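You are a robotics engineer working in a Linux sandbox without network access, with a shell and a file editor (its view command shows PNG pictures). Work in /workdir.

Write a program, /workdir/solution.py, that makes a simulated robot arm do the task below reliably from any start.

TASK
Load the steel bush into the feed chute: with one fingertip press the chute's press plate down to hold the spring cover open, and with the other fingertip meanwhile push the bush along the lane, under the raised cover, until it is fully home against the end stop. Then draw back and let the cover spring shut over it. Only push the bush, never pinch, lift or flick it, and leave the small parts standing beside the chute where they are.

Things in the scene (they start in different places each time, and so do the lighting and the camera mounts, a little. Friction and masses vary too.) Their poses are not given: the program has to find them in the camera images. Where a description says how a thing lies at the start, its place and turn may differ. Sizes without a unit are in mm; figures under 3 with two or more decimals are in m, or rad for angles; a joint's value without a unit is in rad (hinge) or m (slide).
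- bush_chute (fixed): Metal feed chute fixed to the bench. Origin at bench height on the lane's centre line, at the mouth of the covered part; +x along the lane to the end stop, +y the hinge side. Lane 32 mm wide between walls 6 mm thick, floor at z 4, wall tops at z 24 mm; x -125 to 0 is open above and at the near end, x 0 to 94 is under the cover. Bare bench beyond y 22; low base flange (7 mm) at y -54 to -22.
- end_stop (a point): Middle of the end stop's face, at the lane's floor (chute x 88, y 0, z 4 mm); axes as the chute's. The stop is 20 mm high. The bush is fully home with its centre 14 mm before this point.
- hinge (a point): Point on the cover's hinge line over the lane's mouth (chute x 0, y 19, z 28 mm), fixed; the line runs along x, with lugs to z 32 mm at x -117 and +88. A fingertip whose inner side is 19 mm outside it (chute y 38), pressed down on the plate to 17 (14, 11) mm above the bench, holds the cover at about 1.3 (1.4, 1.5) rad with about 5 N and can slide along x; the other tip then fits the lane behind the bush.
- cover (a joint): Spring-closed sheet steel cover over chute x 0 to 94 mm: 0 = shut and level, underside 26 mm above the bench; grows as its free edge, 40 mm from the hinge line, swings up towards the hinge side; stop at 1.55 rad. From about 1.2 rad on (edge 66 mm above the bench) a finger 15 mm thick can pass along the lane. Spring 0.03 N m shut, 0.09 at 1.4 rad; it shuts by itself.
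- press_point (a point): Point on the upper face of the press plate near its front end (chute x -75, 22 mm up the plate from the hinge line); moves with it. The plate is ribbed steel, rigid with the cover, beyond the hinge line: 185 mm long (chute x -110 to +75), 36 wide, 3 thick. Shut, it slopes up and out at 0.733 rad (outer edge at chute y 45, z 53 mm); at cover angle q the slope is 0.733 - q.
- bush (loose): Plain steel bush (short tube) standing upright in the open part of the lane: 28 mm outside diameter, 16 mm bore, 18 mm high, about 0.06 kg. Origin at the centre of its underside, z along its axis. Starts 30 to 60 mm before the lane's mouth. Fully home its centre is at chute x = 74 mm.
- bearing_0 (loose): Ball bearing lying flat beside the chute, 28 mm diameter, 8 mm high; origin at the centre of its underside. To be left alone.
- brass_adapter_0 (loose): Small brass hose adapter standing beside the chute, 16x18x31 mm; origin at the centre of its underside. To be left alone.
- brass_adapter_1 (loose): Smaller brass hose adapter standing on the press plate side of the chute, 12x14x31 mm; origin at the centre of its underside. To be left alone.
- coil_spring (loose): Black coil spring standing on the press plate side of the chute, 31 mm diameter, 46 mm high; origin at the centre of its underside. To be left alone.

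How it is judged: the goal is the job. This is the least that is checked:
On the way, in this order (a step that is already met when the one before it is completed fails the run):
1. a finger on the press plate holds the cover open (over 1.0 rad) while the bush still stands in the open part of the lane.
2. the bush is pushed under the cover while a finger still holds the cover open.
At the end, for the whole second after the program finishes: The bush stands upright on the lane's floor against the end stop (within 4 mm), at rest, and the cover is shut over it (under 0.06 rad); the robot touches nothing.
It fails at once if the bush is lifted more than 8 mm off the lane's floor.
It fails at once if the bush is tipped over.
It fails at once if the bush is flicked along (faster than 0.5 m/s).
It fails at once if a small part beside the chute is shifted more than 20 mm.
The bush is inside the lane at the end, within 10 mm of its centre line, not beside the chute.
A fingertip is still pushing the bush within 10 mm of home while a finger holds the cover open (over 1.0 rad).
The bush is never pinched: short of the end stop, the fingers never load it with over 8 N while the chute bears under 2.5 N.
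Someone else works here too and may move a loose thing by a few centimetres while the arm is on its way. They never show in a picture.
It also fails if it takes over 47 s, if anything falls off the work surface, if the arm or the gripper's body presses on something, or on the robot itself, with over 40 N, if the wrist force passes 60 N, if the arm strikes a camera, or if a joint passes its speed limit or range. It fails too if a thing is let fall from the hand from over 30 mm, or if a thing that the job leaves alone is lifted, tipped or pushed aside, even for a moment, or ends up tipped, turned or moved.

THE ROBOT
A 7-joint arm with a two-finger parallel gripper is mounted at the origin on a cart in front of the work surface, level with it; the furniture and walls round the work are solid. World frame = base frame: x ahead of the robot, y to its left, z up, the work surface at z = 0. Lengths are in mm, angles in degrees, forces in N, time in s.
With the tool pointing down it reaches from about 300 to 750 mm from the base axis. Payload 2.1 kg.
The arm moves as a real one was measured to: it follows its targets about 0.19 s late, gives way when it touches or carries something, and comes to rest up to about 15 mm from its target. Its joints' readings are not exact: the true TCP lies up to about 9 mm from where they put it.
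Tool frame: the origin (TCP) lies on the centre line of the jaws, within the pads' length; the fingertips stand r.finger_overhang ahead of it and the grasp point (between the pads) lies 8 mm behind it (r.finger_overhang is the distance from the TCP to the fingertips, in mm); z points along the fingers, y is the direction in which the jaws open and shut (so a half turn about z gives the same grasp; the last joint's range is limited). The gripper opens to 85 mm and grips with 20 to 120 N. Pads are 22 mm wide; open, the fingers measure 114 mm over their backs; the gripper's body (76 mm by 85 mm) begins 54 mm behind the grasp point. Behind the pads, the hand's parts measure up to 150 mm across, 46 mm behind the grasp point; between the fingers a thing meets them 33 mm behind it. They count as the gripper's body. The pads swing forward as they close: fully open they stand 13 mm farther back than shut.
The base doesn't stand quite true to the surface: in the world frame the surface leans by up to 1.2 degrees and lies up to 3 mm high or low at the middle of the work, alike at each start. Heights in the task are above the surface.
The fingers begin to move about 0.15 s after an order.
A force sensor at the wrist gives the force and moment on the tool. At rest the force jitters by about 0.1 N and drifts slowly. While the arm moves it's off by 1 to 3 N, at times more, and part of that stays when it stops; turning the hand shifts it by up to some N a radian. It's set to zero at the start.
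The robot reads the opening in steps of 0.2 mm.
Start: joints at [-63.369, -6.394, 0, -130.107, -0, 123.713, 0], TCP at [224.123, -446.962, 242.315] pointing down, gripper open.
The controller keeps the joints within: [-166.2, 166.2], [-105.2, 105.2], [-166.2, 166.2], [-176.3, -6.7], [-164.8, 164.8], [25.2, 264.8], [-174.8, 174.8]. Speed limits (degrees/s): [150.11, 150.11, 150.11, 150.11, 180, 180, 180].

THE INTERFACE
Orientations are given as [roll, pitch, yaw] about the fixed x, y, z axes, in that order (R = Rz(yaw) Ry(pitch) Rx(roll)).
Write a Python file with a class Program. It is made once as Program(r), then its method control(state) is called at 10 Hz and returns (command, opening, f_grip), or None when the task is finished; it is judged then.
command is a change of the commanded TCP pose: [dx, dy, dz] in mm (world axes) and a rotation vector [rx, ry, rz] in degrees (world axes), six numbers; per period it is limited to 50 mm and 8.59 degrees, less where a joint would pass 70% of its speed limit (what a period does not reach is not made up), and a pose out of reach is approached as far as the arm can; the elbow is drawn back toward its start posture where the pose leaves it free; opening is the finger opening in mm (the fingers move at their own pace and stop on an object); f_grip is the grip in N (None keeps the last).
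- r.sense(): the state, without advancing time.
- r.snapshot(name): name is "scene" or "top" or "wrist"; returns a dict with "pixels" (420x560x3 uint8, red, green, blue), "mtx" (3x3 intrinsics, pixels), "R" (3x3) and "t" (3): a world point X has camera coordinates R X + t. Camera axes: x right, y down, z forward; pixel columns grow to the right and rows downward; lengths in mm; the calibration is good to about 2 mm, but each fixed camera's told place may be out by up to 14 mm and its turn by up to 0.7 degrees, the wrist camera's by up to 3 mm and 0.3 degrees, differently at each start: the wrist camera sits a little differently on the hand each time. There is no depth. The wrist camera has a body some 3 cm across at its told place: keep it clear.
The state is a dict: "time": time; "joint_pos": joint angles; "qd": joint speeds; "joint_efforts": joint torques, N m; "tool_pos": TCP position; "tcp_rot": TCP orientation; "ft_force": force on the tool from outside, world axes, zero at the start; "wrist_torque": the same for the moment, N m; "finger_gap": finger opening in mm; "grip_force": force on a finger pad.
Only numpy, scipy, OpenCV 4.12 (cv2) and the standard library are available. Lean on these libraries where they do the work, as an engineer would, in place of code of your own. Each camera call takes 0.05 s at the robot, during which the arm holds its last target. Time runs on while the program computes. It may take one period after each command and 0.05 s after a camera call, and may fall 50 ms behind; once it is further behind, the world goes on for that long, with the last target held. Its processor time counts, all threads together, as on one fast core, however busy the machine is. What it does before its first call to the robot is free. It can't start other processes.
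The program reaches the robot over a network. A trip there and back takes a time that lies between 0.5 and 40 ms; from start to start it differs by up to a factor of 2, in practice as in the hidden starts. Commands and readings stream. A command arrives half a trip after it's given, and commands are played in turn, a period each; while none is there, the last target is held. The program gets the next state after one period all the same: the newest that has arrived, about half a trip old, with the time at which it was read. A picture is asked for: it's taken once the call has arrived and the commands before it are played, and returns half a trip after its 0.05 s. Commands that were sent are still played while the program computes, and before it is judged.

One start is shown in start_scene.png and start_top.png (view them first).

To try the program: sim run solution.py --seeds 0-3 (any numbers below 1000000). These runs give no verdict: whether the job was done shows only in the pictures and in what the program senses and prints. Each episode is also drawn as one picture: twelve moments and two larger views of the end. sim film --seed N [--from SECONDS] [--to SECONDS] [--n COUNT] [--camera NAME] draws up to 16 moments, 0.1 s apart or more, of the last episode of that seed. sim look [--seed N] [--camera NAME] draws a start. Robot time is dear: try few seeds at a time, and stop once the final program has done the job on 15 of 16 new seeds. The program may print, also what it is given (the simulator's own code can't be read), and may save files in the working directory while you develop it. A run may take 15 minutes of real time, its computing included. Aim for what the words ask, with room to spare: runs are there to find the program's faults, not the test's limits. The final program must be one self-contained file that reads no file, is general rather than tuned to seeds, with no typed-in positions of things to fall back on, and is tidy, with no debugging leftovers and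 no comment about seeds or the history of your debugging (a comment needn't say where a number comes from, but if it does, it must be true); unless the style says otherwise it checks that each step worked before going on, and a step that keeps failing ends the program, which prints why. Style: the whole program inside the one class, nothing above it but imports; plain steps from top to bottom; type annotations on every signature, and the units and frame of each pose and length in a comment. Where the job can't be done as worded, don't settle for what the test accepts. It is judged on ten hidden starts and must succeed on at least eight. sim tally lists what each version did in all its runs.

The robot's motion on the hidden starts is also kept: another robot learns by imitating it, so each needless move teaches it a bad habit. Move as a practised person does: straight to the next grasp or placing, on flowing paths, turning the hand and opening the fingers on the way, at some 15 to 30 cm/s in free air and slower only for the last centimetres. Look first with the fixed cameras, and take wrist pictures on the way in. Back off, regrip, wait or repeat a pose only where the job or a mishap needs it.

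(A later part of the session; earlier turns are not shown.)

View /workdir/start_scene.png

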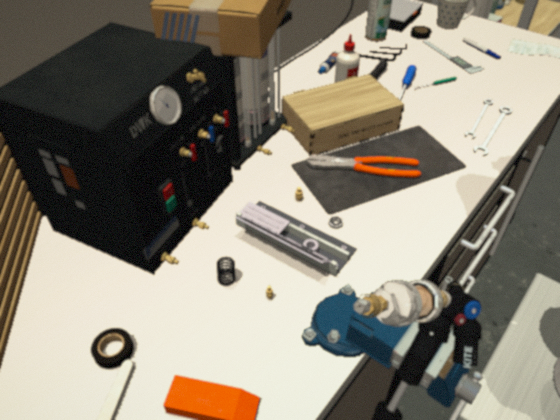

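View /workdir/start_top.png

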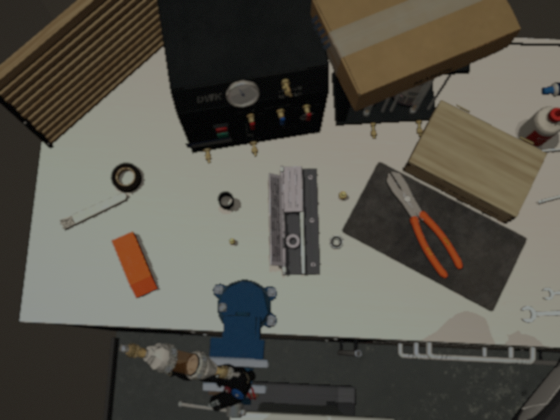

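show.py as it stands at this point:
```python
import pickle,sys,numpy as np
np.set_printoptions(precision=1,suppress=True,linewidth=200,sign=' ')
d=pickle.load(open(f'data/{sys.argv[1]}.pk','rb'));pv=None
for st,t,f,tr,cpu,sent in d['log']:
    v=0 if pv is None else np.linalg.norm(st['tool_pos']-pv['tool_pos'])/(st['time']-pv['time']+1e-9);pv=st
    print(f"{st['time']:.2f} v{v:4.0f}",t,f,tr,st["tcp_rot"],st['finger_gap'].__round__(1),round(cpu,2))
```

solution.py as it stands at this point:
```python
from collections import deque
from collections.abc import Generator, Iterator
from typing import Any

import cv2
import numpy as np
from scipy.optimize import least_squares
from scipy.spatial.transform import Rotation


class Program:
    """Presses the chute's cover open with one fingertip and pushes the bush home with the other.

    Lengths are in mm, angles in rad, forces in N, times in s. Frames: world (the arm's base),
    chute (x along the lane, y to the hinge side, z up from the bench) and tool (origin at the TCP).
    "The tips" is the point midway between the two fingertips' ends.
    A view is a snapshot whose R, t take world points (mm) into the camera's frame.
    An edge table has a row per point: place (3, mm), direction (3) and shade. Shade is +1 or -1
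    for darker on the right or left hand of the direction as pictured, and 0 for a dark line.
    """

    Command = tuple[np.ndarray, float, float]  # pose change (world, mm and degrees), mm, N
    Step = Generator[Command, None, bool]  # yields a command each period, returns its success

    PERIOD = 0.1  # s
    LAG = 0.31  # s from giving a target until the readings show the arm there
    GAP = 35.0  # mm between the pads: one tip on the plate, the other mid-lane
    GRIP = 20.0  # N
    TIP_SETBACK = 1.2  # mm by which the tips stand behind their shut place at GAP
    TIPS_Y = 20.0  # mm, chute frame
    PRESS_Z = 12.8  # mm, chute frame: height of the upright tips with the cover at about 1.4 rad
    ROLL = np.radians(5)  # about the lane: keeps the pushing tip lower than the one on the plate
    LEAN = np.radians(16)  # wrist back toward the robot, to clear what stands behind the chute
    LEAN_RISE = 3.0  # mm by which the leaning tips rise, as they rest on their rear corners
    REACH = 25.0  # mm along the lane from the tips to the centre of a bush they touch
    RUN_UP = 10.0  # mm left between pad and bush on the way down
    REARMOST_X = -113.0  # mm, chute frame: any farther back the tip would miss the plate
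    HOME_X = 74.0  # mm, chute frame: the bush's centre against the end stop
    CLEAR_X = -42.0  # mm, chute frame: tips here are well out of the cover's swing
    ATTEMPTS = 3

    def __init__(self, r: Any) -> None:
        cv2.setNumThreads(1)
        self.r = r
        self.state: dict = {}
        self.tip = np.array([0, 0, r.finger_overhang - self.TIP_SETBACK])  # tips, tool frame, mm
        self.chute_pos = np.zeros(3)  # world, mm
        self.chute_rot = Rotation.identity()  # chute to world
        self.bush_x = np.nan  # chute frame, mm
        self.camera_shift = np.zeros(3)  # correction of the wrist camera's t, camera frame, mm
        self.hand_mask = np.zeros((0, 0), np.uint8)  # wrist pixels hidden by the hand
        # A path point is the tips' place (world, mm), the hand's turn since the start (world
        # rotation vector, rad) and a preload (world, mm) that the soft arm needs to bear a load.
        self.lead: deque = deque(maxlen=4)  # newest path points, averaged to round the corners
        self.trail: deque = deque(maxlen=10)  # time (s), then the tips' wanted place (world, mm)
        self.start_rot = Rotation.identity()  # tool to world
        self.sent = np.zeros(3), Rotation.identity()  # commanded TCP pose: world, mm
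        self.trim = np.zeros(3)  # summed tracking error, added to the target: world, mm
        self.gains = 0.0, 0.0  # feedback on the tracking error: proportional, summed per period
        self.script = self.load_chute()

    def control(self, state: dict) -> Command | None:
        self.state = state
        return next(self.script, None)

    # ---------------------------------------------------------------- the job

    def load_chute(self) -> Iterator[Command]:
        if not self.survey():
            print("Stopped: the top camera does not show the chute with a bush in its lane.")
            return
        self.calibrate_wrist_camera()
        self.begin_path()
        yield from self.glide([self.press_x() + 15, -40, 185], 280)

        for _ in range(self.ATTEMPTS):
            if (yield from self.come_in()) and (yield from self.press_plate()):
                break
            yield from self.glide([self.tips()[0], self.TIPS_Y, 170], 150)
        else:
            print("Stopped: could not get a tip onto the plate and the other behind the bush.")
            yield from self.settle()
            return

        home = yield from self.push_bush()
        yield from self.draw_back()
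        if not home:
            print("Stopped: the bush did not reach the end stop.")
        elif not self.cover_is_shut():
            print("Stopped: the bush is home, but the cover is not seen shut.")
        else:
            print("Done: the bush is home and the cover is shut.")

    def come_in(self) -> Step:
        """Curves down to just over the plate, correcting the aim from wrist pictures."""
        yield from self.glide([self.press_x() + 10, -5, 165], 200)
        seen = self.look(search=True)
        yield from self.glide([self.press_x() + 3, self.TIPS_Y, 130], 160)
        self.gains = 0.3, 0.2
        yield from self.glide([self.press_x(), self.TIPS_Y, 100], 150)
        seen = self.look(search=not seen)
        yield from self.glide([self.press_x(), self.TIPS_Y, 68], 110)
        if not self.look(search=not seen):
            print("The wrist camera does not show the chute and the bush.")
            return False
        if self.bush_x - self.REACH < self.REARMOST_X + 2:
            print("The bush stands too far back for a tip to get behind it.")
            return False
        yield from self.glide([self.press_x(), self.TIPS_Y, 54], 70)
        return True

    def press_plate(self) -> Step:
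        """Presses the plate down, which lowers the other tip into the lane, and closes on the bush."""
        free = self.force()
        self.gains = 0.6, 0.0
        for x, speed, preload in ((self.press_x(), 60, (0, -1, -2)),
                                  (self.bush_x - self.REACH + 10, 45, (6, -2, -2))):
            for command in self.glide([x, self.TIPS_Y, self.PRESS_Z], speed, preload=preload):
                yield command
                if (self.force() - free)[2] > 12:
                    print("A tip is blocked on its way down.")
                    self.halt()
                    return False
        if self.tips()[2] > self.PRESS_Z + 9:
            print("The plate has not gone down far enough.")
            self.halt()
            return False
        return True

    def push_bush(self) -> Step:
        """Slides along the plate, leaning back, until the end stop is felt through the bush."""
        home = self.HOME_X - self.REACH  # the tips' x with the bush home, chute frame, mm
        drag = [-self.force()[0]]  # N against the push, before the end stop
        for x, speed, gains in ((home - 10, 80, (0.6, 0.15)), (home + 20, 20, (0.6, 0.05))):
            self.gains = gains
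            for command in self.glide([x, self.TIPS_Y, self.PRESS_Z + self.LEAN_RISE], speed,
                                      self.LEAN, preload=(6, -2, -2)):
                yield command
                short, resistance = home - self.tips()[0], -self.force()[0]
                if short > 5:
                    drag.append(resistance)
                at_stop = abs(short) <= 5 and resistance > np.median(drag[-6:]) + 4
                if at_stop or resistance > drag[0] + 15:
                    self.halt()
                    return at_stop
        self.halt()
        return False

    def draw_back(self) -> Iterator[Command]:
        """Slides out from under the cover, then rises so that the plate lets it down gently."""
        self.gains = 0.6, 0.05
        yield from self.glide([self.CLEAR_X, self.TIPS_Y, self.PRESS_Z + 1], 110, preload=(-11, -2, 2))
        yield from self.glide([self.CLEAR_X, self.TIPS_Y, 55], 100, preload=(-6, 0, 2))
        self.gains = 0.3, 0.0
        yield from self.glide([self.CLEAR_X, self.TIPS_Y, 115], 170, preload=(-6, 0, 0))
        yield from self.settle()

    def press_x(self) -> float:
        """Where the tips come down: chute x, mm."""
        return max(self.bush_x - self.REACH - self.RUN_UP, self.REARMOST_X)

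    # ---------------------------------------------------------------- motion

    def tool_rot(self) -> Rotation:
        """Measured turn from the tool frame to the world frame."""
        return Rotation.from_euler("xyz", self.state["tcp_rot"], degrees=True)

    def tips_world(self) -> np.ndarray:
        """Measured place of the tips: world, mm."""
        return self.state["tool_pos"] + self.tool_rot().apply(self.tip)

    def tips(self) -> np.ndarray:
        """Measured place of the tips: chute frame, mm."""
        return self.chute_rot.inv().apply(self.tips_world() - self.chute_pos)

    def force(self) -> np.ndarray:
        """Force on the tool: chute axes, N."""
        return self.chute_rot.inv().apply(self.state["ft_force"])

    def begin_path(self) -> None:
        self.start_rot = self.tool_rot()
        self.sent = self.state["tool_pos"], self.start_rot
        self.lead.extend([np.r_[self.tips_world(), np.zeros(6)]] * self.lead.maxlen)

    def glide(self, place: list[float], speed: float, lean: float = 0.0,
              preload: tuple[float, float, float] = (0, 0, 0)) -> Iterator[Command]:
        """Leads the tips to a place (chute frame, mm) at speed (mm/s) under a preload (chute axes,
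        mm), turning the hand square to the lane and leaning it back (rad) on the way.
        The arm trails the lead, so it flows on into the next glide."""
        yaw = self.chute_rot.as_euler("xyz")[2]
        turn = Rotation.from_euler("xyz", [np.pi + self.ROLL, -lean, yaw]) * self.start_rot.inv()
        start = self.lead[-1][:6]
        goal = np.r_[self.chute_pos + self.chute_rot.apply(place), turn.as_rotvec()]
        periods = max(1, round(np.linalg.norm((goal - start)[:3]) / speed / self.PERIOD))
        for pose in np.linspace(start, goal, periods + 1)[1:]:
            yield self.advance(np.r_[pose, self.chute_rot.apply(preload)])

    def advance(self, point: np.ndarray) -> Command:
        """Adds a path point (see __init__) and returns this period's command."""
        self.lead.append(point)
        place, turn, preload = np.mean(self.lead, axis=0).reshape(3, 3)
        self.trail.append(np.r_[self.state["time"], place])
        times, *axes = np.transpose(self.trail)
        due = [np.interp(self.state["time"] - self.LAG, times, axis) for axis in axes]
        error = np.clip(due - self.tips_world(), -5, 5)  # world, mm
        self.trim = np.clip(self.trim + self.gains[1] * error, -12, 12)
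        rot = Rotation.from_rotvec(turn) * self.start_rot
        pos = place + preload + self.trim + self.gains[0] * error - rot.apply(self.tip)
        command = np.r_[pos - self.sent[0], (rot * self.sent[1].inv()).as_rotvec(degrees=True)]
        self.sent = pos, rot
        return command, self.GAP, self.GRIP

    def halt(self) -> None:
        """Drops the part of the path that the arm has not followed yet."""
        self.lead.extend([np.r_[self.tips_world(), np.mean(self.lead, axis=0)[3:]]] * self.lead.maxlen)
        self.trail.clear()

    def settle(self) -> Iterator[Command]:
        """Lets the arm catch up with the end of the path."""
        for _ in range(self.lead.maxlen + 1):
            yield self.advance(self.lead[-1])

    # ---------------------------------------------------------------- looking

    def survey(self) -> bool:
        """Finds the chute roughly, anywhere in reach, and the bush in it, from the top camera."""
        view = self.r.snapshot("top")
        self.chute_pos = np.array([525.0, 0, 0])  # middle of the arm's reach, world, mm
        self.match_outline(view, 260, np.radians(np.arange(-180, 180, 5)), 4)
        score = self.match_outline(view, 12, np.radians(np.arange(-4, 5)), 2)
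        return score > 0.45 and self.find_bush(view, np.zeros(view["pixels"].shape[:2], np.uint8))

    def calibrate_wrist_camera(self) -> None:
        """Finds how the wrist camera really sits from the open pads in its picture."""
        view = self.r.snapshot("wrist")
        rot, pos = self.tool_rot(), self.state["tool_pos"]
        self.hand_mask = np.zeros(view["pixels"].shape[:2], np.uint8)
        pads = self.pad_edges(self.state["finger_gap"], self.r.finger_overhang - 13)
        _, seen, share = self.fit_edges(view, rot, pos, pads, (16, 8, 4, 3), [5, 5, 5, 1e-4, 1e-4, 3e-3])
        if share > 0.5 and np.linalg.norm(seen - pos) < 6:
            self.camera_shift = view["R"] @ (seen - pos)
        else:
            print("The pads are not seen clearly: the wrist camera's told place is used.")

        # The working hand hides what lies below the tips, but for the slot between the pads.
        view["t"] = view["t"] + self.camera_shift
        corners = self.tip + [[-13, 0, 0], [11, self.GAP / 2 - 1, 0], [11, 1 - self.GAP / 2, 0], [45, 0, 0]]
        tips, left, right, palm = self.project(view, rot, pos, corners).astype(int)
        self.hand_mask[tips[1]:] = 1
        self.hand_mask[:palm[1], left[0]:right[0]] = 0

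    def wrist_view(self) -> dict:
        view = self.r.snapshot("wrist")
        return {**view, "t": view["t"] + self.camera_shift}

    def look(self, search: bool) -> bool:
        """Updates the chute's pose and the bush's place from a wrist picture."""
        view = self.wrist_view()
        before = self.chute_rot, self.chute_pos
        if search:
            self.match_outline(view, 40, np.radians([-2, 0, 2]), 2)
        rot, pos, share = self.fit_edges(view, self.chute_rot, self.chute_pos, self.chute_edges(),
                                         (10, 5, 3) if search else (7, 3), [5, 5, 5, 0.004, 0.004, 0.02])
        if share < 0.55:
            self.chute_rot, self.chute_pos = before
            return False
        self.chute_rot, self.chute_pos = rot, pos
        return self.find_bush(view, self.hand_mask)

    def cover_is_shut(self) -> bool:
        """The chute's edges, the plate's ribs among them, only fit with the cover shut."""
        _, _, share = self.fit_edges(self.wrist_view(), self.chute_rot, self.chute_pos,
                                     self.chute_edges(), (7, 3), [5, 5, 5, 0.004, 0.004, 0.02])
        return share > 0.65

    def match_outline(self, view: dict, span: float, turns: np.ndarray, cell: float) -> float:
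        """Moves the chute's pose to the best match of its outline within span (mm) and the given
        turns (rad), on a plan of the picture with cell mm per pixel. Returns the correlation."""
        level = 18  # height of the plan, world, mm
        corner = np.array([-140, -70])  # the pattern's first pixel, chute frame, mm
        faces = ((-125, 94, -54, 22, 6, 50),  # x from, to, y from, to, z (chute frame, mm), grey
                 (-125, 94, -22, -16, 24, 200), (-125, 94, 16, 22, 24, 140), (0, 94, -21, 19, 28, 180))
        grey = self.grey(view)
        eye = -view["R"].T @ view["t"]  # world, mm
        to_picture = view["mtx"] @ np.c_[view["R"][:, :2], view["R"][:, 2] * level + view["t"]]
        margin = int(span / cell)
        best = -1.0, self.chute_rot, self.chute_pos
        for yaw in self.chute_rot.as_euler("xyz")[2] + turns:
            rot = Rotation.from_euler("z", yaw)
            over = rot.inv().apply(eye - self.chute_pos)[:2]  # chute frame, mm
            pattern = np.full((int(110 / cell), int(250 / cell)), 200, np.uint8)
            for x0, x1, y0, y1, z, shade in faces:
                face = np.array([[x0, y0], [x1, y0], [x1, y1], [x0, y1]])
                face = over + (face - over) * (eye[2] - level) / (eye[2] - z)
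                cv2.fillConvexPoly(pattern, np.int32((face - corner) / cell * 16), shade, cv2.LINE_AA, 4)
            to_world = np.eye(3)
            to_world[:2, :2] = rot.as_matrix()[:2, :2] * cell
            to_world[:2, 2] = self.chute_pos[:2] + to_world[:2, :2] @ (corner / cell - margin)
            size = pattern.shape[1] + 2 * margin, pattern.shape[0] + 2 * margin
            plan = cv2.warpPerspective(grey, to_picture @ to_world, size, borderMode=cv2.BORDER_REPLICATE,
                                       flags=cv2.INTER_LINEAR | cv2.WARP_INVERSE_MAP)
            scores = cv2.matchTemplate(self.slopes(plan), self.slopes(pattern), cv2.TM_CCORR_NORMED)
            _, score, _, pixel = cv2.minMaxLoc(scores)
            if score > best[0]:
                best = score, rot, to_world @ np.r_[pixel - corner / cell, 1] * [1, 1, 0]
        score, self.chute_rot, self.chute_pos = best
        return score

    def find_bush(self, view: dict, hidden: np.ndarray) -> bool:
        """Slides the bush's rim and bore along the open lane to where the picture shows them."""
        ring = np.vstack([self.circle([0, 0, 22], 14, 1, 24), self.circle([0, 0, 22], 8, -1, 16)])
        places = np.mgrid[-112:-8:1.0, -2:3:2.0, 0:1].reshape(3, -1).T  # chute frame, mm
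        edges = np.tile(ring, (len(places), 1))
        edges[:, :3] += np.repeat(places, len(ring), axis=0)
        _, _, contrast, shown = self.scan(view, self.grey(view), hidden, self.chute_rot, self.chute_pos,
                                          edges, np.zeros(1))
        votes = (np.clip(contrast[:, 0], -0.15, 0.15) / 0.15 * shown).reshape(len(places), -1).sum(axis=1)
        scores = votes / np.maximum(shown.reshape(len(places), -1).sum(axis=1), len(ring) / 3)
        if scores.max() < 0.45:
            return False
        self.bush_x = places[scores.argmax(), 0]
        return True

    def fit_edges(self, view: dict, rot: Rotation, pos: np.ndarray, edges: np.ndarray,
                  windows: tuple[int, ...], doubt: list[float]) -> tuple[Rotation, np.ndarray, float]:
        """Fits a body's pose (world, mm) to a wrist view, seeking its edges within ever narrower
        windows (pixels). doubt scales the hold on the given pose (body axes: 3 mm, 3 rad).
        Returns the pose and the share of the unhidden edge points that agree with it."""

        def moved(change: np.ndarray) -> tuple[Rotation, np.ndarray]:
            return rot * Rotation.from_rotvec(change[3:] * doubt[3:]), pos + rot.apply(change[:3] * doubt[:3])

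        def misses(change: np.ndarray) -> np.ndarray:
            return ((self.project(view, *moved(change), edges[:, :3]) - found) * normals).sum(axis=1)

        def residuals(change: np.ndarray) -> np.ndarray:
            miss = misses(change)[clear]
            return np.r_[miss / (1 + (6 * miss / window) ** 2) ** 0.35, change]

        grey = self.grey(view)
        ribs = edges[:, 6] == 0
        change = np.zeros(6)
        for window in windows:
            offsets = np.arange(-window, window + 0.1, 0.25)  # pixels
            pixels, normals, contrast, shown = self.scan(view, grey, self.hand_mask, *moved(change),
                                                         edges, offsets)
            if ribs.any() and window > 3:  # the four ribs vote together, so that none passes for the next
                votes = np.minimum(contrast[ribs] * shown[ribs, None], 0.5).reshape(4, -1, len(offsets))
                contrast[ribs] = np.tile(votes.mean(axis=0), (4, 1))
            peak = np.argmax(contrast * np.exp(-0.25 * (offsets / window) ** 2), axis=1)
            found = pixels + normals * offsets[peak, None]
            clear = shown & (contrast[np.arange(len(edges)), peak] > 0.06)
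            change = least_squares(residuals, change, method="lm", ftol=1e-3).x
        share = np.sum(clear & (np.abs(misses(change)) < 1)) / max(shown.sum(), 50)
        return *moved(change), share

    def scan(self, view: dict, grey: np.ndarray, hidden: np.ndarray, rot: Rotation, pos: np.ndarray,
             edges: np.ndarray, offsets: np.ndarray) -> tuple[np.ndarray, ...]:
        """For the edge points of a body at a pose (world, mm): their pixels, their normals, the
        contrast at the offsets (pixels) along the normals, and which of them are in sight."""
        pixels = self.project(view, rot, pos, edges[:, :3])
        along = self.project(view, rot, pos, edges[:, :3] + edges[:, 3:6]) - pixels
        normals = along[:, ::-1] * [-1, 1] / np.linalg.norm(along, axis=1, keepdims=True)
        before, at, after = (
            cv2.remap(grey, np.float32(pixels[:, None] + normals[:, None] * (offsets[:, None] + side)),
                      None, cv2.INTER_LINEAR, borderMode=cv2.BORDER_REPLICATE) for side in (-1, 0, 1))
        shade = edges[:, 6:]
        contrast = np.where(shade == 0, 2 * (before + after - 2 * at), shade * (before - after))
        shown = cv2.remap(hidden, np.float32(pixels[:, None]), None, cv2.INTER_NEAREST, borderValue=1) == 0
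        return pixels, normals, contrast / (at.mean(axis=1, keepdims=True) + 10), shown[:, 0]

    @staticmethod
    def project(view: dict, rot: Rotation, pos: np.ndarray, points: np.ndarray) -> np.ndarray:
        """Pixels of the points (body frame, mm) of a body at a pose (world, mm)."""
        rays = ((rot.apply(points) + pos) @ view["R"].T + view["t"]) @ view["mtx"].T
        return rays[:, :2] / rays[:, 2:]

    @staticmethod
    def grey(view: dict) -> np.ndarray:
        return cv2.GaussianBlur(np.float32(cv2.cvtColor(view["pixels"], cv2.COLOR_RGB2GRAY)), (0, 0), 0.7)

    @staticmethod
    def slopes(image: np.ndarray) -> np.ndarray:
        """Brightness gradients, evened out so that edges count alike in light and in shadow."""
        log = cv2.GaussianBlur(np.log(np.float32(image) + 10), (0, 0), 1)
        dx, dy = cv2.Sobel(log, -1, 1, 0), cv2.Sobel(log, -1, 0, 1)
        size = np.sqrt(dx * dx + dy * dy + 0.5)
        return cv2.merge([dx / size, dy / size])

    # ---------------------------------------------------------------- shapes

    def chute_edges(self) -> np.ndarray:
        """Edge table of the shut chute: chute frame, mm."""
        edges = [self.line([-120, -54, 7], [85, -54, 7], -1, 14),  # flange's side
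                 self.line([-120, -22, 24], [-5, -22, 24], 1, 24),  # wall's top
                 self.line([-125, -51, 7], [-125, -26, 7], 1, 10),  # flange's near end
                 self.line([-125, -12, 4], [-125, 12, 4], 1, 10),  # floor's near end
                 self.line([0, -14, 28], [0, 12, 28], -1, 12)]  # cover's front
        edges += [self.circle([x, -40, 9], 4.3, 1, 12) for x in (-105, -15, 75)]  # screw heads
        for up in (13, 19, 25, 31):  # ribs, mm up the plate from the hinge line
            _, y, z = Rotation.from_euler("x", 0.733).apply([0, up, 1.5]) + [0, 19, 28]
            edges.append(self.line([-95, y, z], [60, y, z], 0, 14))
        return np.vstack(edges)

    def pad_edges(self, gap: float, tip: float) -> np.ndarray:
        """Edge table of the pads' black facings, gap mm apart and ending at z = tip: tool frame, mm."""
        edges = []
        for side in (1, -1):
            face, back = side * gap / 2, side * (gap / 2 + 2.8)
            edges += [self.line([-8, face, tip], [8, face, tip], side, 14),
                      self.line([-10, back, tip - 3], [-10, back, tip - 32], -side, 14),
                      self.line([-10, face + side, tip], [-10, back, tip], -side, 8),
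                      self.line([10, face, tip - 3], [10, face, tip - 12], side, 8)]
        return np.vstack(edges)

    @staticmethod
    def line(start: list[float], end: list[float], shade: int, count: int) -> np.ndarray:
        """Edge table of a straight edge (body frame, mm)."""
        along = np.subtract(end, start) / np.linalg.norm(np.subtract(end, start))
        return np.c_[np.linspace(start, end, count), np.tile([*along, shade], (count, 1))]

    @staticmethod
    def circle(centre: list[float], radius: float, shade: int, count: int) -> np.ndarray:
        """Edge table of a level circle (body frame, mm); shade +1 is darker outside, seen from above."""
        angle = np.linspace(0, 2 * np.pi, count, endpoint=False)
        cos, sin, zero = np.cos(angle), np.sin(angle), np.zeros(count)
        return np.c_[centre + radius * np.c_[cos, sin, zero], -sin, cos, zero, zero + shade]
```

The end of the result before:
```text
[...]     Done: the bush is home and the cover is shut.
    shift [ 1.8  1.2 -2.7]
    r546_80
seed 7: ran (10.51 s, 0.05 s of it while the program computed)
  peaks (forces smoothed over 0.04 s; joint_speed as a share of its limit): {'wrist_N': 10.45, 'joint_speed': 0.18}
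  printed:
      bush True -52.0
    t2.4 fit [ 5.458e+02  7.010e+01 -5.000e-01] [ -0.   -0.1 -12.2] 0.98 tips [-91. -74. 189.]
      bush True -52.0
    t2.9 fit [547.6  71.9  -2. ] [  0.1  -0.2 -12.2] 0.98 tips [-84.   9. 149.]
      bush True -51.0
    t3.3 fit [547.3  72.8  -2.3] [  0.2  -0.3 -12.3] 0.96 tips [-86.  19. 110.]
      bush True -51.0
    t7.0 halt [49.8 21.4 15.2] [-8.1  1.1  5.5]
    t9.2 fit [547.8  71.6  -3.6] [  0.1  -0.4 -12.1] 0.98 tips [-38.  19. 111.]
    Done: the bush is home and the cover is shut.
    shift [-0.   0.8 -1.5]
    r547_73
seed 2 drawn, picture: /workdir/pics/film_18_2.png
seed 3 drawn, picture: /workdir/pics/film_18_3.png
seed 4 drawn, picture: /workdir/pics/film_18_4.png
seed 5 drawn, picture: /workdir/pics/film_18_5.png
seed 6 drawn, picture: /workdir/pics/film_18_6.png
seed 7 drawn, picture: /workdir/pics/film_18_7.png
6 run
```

```bash
cd /workdir; cat > chk.py <<'E'
import pickle,sys,glob,os,numpy as np,cv2
exec(open('solution.py').read())
np.set_printoptions(precision=1,suppress=True,linewidth=200,sign=' ')
class R: finger_overhang=11.
ims=[]
for f in sorted(glob.glob('data/r*.pk'),key=os.path.getmtime)[-int(sys.argv[1]):]:
    d=pickle.load(open(f,'rb'));p=Program(R());p.hand_mask=d['mask']
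    n,v,st=d['pics'][-2];v={**v,'t':v['t']+d['shift']}
    rot=Rotation.from_matrix(d['rot']);pos=d['pos']
    best=None
    for q in np.arange(1.15,1.6,.025):
        E=p.chute_edges();r=E[:,6]==0
        E[r,:3]=Rotation.from_euler('x',-q).apply(E[r,:3]-[0,19,28])+[0,19,28]
        E=np.delete(E,np.s_[58:70],0)
        r2,p2,sh=p.fit_edges(v,rot,pos,E[E[:,6]!=0],(10,5,3),[5,5,5,.004,.004,.02])
        _,_,c,s=p.scan(v,p.grey(v),p.hand_mask,r2,p2,E[E[:,6]==0],np.zeros(1))
        sc=c[s].mean()
        if best is None or sc>best[0]: best=(sc,q,r2,p2,sh,E)
    sc,q,r2,p2,sh,E=best
    p.state=st;p.chute_rot,p.chute_pos=r2,p2
    print(f,'q',round(q,2),round(sc,2),'dpos',rot.inv().apply(p2-pos),'tips',p.tips(),round(sh,2))
    im=cv2.resize(((v['pixels'][:,:,::-1]/255)**.6*255).astype(np.uint8),None,fx=2,fy=2,interpolation=cv2.INTER_CUBIC)
    for u in p.project(v,r2,p2,np.vstack([E,p.circle([74,0,22],14,1,24),p.circle([74,0,22],8,1,16)])[:,:3]): cv2.circle(im,tuple(((u+.5)*2).astype(int)),1,(0,0,255),-1)
    ims.append(im[:,200:800])
    L=d['log'];T=np.array([l[1] for l in L]);F=np.array([l[2] for l in L]);k=T[:,0].argmax()
    a=(T[:,0]>-25)&(T[:,2]<40)&(np.arange(len(T))<=k);b=(T[:,0]>-13)&(np.arange(len(T))>k)
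    print('   push y',T[a,1].min().round(1),T[a,1].max().round(1),'z',T[a,2].min().round(1),T[a,2].max().round(1),'back y',T[b,1].min().round(1),T[b,1].max().round(1),'z',T[b,2].min().round(1),T[b,2].max().round(1),'F',abs(F[b]).max(0))
ims=ims[-6:]
cv2.imwrite('w.png',np.vstack([np.hstack(ims[:3]),np.hstack(ims[3:])]))
E
python3 chk.py 6; python3 show.py r547_73 | tail -n +35
```

View /workdir/w.png

View /workdir/pics/film_18_3.png

```text
data/r569_87.pk q 1.4 0.36 dpos [ 0.4  0.4 -2.7] tips [ 50.9  20.3  17.6] 0.28
   push y 20.2 21.0 z 13.9 15.1 back y 19.4 20.7 z 12.1 14.6 F [ 4.8  2.9  6.2]
data/r551_54.pk q 1.4 0.66 dpos [-0.4  0.  -2.1] tips [ 51.2  20.9  17.1] 0.4
   push y 20.7 21.3 z 14.1 15.1 back y 21.2 24.0 z 12.7 14.7 F [ 5.   2.5  6.2]
data/r549_63.pk q 1.17 0.31 dpos [-0.1 -1.1 -3.3] tips [ 50.4  22.4  18.5] 0.44
   push y 20.4 21.7 z 14.0 15.4 back y 21.6 26.6 z 11.5 14.9 F [ 3.9  2.5  4.6]
data/r556_26.pk q 1.37 0.43 dpos [-1.1 -0.3 -2.1] tips [ 51.5  21.9  17.6] 0.42
   push y 20.9 22.0 z 13.9 15.6 back y 22.1 26.1 z 12.0 15.4 F [ 4.   3.6  6.9]
data/r546_80.pk q 1.42 0.76 dpos [-1.   0.4 -1.4] tips [ 51.4  20.3  16.5] 0.42
   push y 20.6 21.1 z 13.4 15.2 back y 20.7 22.1 z 12.8 14.9 F [ 4.6  2.6  6.4]
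data/r547_73.pk q 1.25 0.24 dpos [-0.7 -1.2 -4.5] tips [ 50.6  22.4  19.7] 0.3
   push y 20.5 21.5 z 14.0 15.4 back y 21.4 25.2 z 11.9 15.0 F [ 3.8  2.7  5.6]
3.71 v  84 [-86.2  18.4  64.7] [ 0.5  0.1  0. ] [ 2.9  0.2 -1.7] [-174.7    0.8  -12. ] 35.0 0.0
3.81 v  80 [-86.6  19.2  56.7] [-0.5  0.4  0.4] [ 2.9  0.2 -1.7] [-174.7    0.8  -12. ] 35.0 0.0
3.91 v  71 [-87.   19.4  49.6] [-0.9 -0.8  1.8] [ 2.9  0.2 -1.7] [-174.7    0.8  -12. ] 35.0 0.0
4.01 v  54 [-86.6  19.2  44.2] [-0.2  0.5  1.9] [ 2.9  0.2 -1.7] [-174.7    0.7  -12. ] 35.0 0.0
4.11 v  44 [-86.1  19.1  39.8] [-0.8 -0.1  2. ] [ 2.9  0.2 -1.7] [-174.7    0.6  -12.1] 35.0 0.0
4.21 v  44 [-85.9  19.6  35.5] [-0.7  0.4  2.6] [ 2.9  0.2 -1.7] [-174.6    0.4  -12. ] 35.0 0.0
4.31 v  50 [-85.9  20.8  30.7] [-0.2  1.4  3.2] [ 2.9  0.2 -1.7] [-174.6    0.3  -12. ] 35.0 0.0
4.41 v  52 [-85.8  21.2  25.5] [-0.8  0.7  4. ] [ 2.9  0.2 -1.7] [-174.6    0.2  -12. ] 35.0 0.0
4.51 v  50 [-85.7  20.3  20.5] [-3.   0.7  4.4] [ 2.9  0.2 -1.7] [-174.7    0.4  -12.1] 35.0 0.0
4.61 v  43 [-85.   18.7  16.5] [-4.9  1.   4.5] [ 3.3  0.3 -2. ] [-174.8    0.7  -12.2] 35.0 0.0
4.71 v  40 [-81.7  18.8  14.4] [-3.9  1.2  4. ] [ 3.8  0.3 -2.2] [-174.8    0.7  -12.3] 35.0 0.0
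4.81 v  63 [-75.6  20.5  13.7] [-4.2  2.2  3.6] [ 4.   0.2 -2.4] [-174.7    0.5  -12.4] 35.0 0.0
4.91 v  73 [-68.4  21.8  13.4] [-3.8  1.6  2.7] [ 3.9 -0.  -2.4] [-174.6    0.1  -12.4] 35.0 0.0
5.01 v  67 [-61.6  22.   13.3] [-3.9  2.6  3. ] [ 3.8 -0.3 -2.5] [-174.6   -0.3  -12.4] 35.0 0.0
5.11 v  70 [-54.5  21.7  13.4] [-3.5  2.7  2.4] [ 3.8 -0.6 -2.5] [-174.7   -1.1  -12.4] 35.0 0.0
5.21 v  70 [-47.3  21.1  13.4] [-3.4  2.1  2.3] [ 3.8 -0.7 -2.5] [-174.6   -2.1  -12.3] 35.0 0.0
5.31 v  71 [-39.9  20.7  13.4] [-4.2  1.4  2.1] [ 4.  -0.9 -2.5] [-174.6   -3.3  -12.1] 35.0 0.0
5.41 v  76 [-32.1  20.5  13.6] [-3.6  2.2  2.5] [ 4.2 -1.  -2.5] [-174.7   -4.5  -12. ] 35.0 0.0
5.51 v  82 [-23.7  20.5  14. ] [-4.2  2.9  3.6] [ 4.4 -1.1 -2.5] [-174.7   -5.7  -11.9] 35.0 0.0
5.61 v  85 [-15.1  20.6  14.5] [-3.5  2.4  1.5] [ 4.5 -1.2 -2.5] [-174.7   -6.9  -11.9] 35.0 0.0
5.71 v  83 [-6.5 20.6 14.8] [-3.6  1.9  2. ] [ 4.5 -1.3 -2.5] [-174.7   -8.2  -11.9] 35.0 0.0
5.81 v  79 [  1.6  20.6  14.9] [-4.5  1.8  2.9] [ 4.6 -1.4 -2.6] [-174.7   -9.4  -11.9] 35.0 0.0
5.91 v  76 [  9.4  20.6  14.9] [-4.3  2.2  2.4] [ 4.6 -1.5 -2.6] [-174.7  -10.6  -11.9] 35.0 0.0
6.01 v  76 [ 17.2  20.6  15. ] [-3.9  2.5  3.2] [ 4.6 -1.5 -2.5] [-174.7  -11.8  -11.9] 35.0 0.0
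6.11 v  71 [ 24.5  20.6  14.9] [-3.8  1.8  2.4] [ 4.7 -1.6 -2.5] [-174.7  -12.9  -11.9] 35.0 0.0
6.21 v  62 [ 30.8  20.6  14.8] [-4.1  2.6  2.6] [ 4.8 -1.6 -2.5] [-174.7  -13.7  -11.9] 35.0 0.0
6.31 v  50 [ 35.9  20.7  14.7] [-3.9  2.   2.8] [ 4.9 -1.7 -2.4] [-174.7  -14.3  -11.9] 35.0 0.0
6.41 v  39 [ 39.8  20.8  14.8] [-3.5  2.   2.3] [ 4.9 -1.7 -2.4] [-174.7  -14.5  -12. ] 35.0 0.0
6.51 v  32 [ 43.  21.  15.] [-4.   2.1  2.4] [ 5.  -1.8 -2.3] [-174.6  -14.7  -12. ] 35.0 0.0
6.61 v  26 [ 45.7  21.2  15.2] [-3.1  1.9  3. ] [ 5.  -1.8 -2.3] [-174.6  -14.9  -12.1] 35.0 0.0
6.71 v  21 [ 47.8  21.4  15.4] [-3.6  2.1  2.3] [ 4.9 -1.9 -2.3] [-174.6  -15.   -12.2] 35.0 0.0
6.81 v  17 [ 49.6  21.5  15.4] [-5.3  1.5  3.2] [ 4.9 -2.  -2.3] [-174.6  -15.1  -12.2] 35.0 0.0
6.91 v   3 [ 49.8  21.4  15.2] [-7.6  1.2  5.9] [ 5.  -2.1 -2.2] [-174.6  -15.1  -12.2] 35.0 0.0
7.01 v   1 [ 49.8  21.4  15.2] [-8.1  1.1  5.5] [ 4.9 -2.  -2.2] [-174.6  -15.1  -12.2] 35.0 0.01
7.16 v   1 [ 50.   21.4  15.3] [-9.3  1.   5.6] [ 4.7 -2.  -2.2] [-174.6  -15.1  -12.2] 35.0 0.0
7.26 v   6 [ 49.4  21.6  15. ] [-3.6  0.1  5.6] [ 4.6 -2.  -2.2] [-174.6  -15.1  -12.2] 35.0 0.0
7.36 v   4 [ 49.1  21.5  14.8] [ 0.3  0.9  4.1] [ 4.4 -2.  -2.2] [-174.6  -15.   -12.2] 35.0 0.0
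7.46 v   7 [ 48.4  21.4  14.7] [ 3.3  1.9  2.4] [ 4.2 -1.9 -2.2] [-174.6  -15.   -12.2] 35.0 0.0
7.56 v  55 [ 43.   22.1  14.1] [ 3.8  1.7  3. ] [ 3.9 -1.8 -2.2] [-174.6  -14.4  -12.1] 35.0 0.0
7.66 v 120 [ 30.9  23.6  12.7] [ 2.7  2.7  1.8] [ 3.7 -1.9 -2.1] [-174.7  -12.8  -12.3] 35.0 0.0
7.76 v 137 [ 16.9  25.1  11.9] [ 2.5  2.2  1.5] [ 3.4 -2.  -1.9] [-174.7  -10.8  -12.6] 35.0 0.0
7.86 v 128 [  3.8  25.2  12.1] [ 2.8  2.6  2.3] [ 3.2 -2.2 -1.8] [-174.7   -8.7  -12.8] 35.0 0.0
7.96 v 115 [-8.  24.  12.9] [ 2.6  1.9  2.4] [ 2.9 -2.3 -1.7] [-174.8   -6.7  -12.9] 35.0 0.0
8.06 v  96 [-17.6  22.6  14.5] [ 1.4  2.4  2.5] [ 2.7 -2.4 -1.8] [-174.8   -5.   -12.9] 35.0 0.0
8.16 v  73 [-24.6  22.   17.3] [ 2.1  2.3  1.3] [ 2.4 -2.4 -1.8] [-174.8   -3.6  -12.9] 35.0 0.0
8.26 v  62 [-29.1  22.1  21.7] [ 2.3  1.1  2.3] [ 2.4 -2.4 -1.8] [-174.9   -2.7  -12.9] 35.0 0.0
8.36 v  68 [-31.6  22.2  28. ] [ 2.   0.5 -0. ] [ 2.4 -2.4 -1.8] [-175.    -2.   -12.9] 35.0 0.0
8.46 v  82 [-33.4  21.2  36. ] [ 0.6  0.1  0.1] [ 2.4 -2.4 -1.8] [-175.2   -1.5  -12.8] 35.0 0.0
8.56 v  96 [-35.1  19.9  45.3] [-0.   0.3 -0.6] [ 2.4 -2.4 -1.8] [-175.3   -1.1  -12.8] 35.0 0.0
8.66 v 113 [-36.2  19.5  56.6] [ 0.2  0.8 -0.4] [ 2.4 -2.4 -1.8] [-175.4   -0.8  -12.8] 35.0 0.0
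8.76 v 134 [-36.7  19.3  69.9] [-0.2 -0.7 -0. ] [ 2.4 -2.4 -1.8] [-175.4   -0.7  -12.8] 35.0 0.0
8.86 v 143 [-37.1  19.2  84.3] [ 0.   0.3  0.2] [ 2.4 -2.4 -1.8] [-175.4   -0.7  -12.7] 35.0 0.0
8.96 v 129 [-37.4  19.1  97.1] [-0.   0.7  0.7] [ 2.4 -2.4 -1.8] [-175.4   -0.8  -12.7] 35.0 0.0
9.06 v  93 [-37.8  19.  106.4] [-0.3  0.5  0.3] [ 2.4 -2.4 -1.8] [-175.4   -0.9  -12.7] 35.0 0.0
9.16 v  47 [-38.   19.  111.1] [ 0.4  0.2  0.3] [ 2.4 -2.4 -1.8] [-175.4   -1.   -12.7] 35.0 0.04
```

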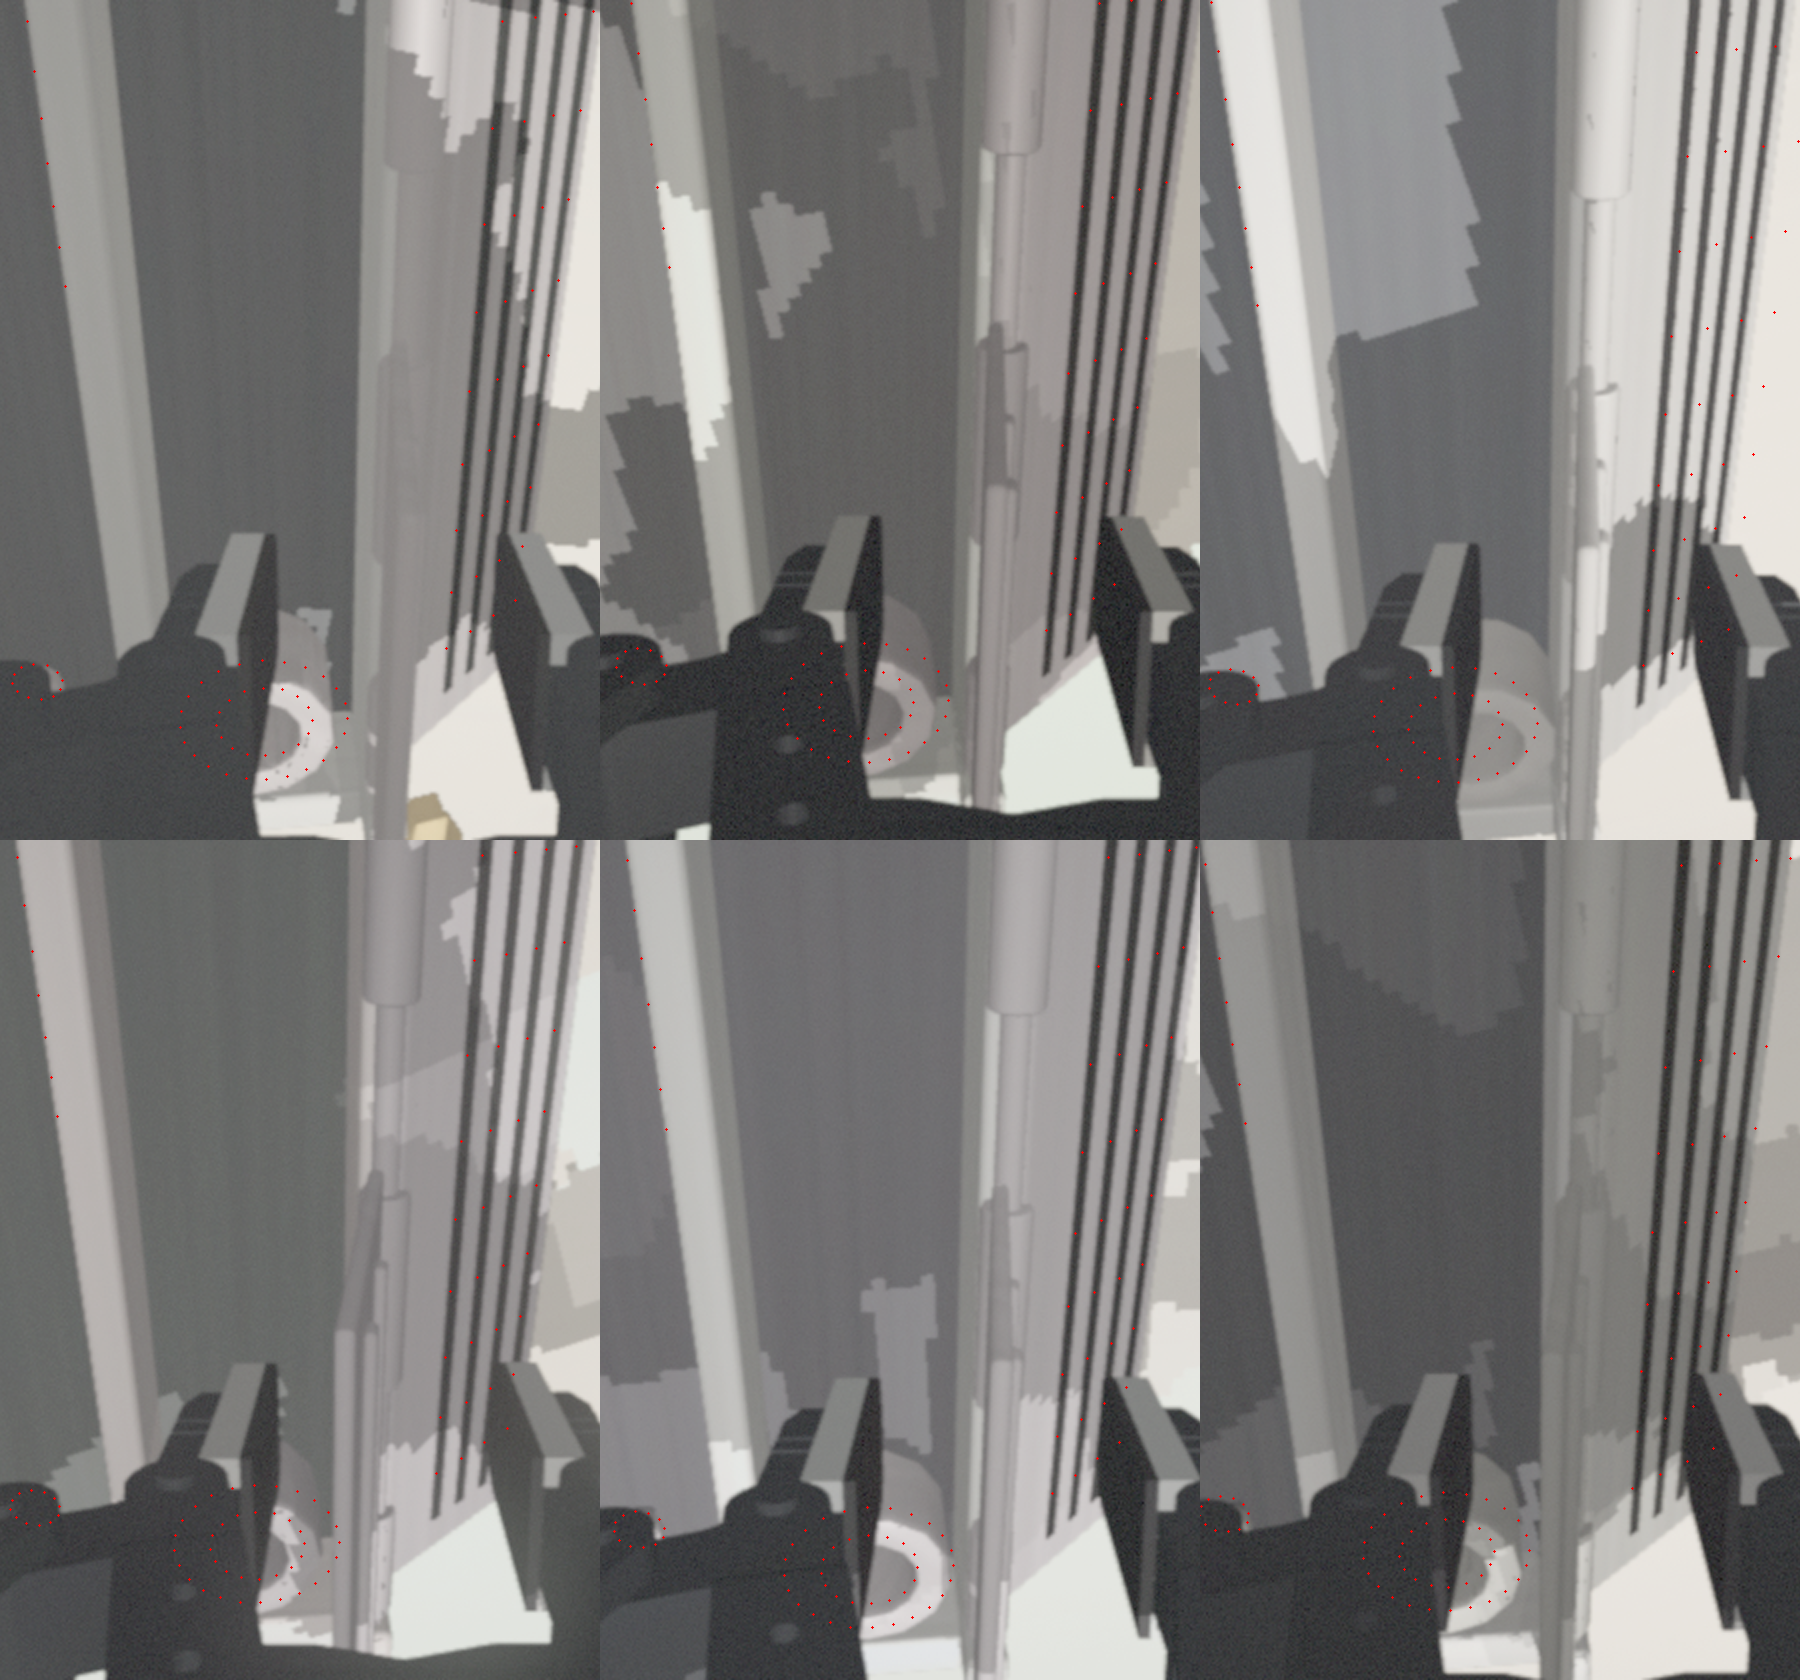

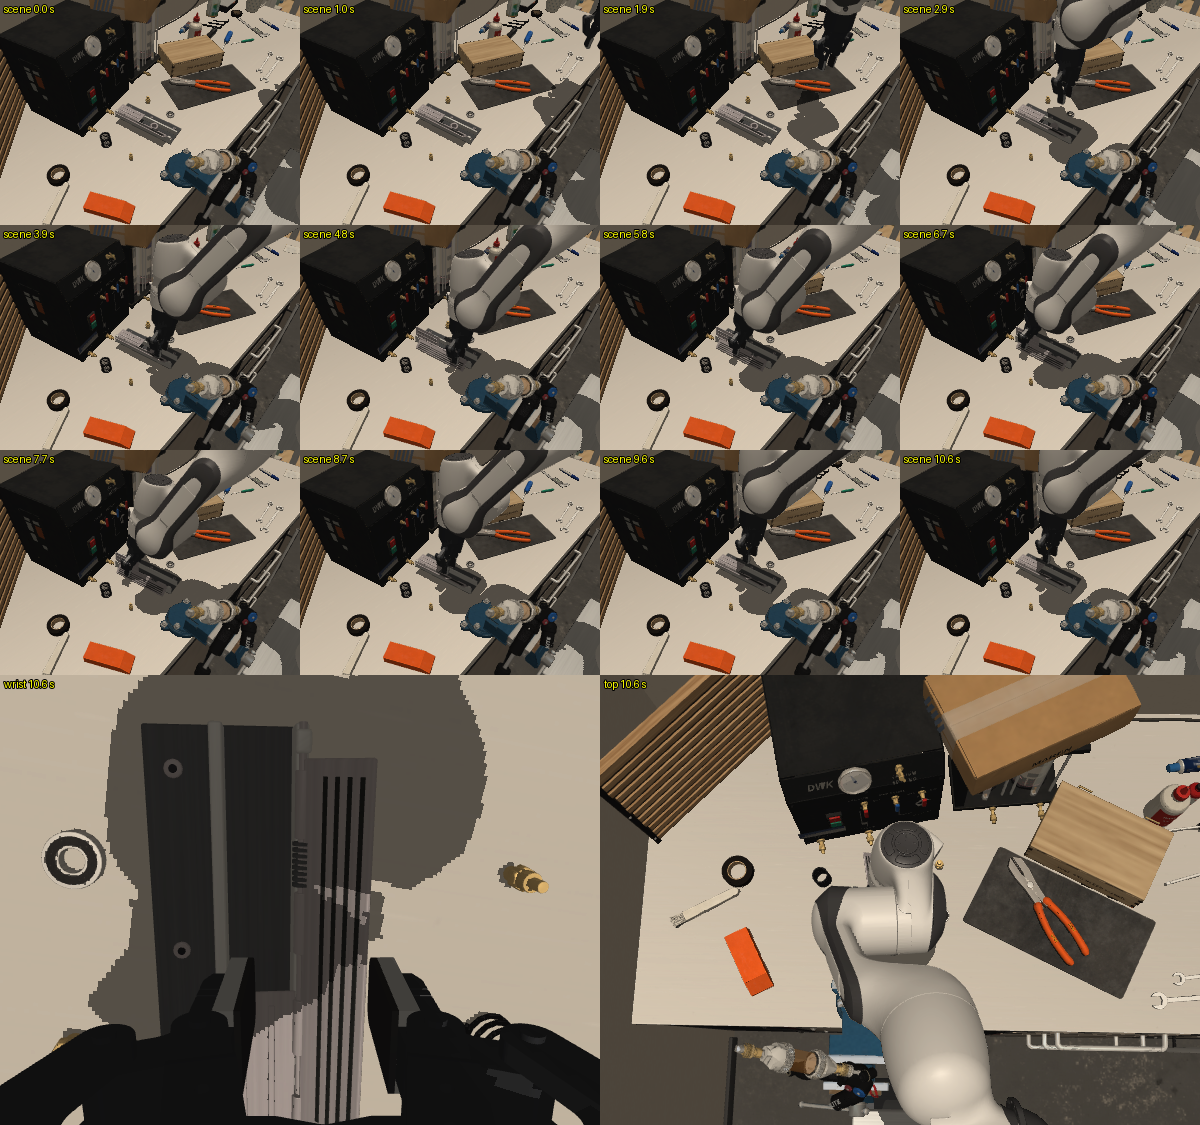

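```bash
cd /workdir; cat > marg.py <<'E'
import pickle,sys,glob,os,numpy as np,cv2,time
src=open('solution.py').read().replace("        if scores.max() < 0.45:","        self.sc=(scores.max().round(2),scores[abs(places[:,0]-places[scores.argmax(),0])>7].max().round(2))\n        if scores.max() < 0.45:")
if len(sys.argv)>1: exec(open(sys.argv[1]).read())
exec(src)
np.set_printoptions(precision=2,suppress=True,linewidth=200,sign=' ')
class R: finger_overhang=11.
for f in sorted(glob.glob('data/r*.pk'),key=os.path.getmtime):
    d=pickle.load(open(f,'rb'));p=Program(R());v=d['pics'][0][1];o=[]
    for a in np.arange(-180,180,5):
        p.chute_pos=np.array([525.,0,0]);p.chute_rot=Rotation.identity()
        o.append((p.match_outline(v,260,np.radians([a]),4),a,*p.chute_pos[:2]))
    o=np.array(o);b=o[o[:,0].argmax()];o2=o[abs(o[:,1]-b[1])>20];b2=o2[o2[:,0].argmax()]
    r=[]
    for c in (b2,b):
        p.chute_pos=np.r_[c[2:],0];p.chute_rot=Rotation.from_euler('z',c[1],degrees=True)
        s=p.match_outline(v,12,np.radians(np.arange(-4,5)),2);p.find_bush(v,np.zeros((420,560),np.uint8));r+=[round(s,2),p.sc[0]]
    out=[]
    for i,Rm,pos,sh in d['ev'][1:4]:
        w=d['pics'][i][1];p.chute_rot=Rotation.from_matrix(Rm);p.chute_pos=pos
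        p.find_bush({**w,'t':w['t']+d['shift']},d['mask']);out+=p.sc
    print(f[5:-3],b[:2],b2,np.array(r),np.array(out))
E
python3 marg.py
```

```text
r556_113 [  0.73  20.  ] [   0.57 -115.    567.38 -306.64] [ 0.51 -0.1   0.68  0.92] [ 0.82  0.22  0.96  0.18  0.62  0.2 ]
r562_117 [ 0.69  5.  ] [   0.56 -115.    589.13 -316.78] [ 0.53 -0.04  0.68  0.91] [ 1.    0.19  0.81  0.42  0.84  0.33]
r562_116 [ 0.69  5.  ] [   0.56 -115.    589.13 -316.78] [ 0.53 -0.04  0.68  0.91] [ 0.99  0.24  0.94  0.43  0.9   0.47]
r555_112 [  0.73  20.  ] [   0.57 -115.    567.38 -306.64] [ 0.51 -0.1   0.68  0.92] [ 0.99  0.31  0.82  0.24  0.66  0.28]
r569_87 [  0.75  10.  ] [   0.59 -170.    550.02   -3.71] [ 0.53  0.08  0.69  0.87] [ 0.91  0.17  0.52  0.19  0.71  0.29]
r551_54 [  0.73 -10.  ] [  0.54 -80.   741.21 155.91] [ 0.43  0.21  0.7   0.95] [ 1.    0.18  0.99  0.11  1.    0.22]
r549_63 [  0.64 -15.  ] [   0.56 -115.    592.76 -318.47] [ 0.52 -0.08  0.65  1.  ] [ 1.    0.24  0.98  0.15  1.    0.24]
r556_26 [  0.73 -20.  ] [   0.55  160.    408.48   42.41] [ 0.57 -0.07  0.7   0.89] [ 1.    0.2   0.99  0.34  0.94  0.4 ]
r546_80 [ 0.73  0.  ] [   0.57 -180.    509.      0.  ] [ 0.56  0.08  0.72  0.92] [ 1.    0.23  0.98  0.29  0.97  0.26]
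r547_73 [  0.72 -10.  ] [   0.56 -115.    589.13 -316.78] [ 0.5  -0.08  0.7   0.95] [ 0.96  0.43  0.98  0.26  0.95  0.35]
```

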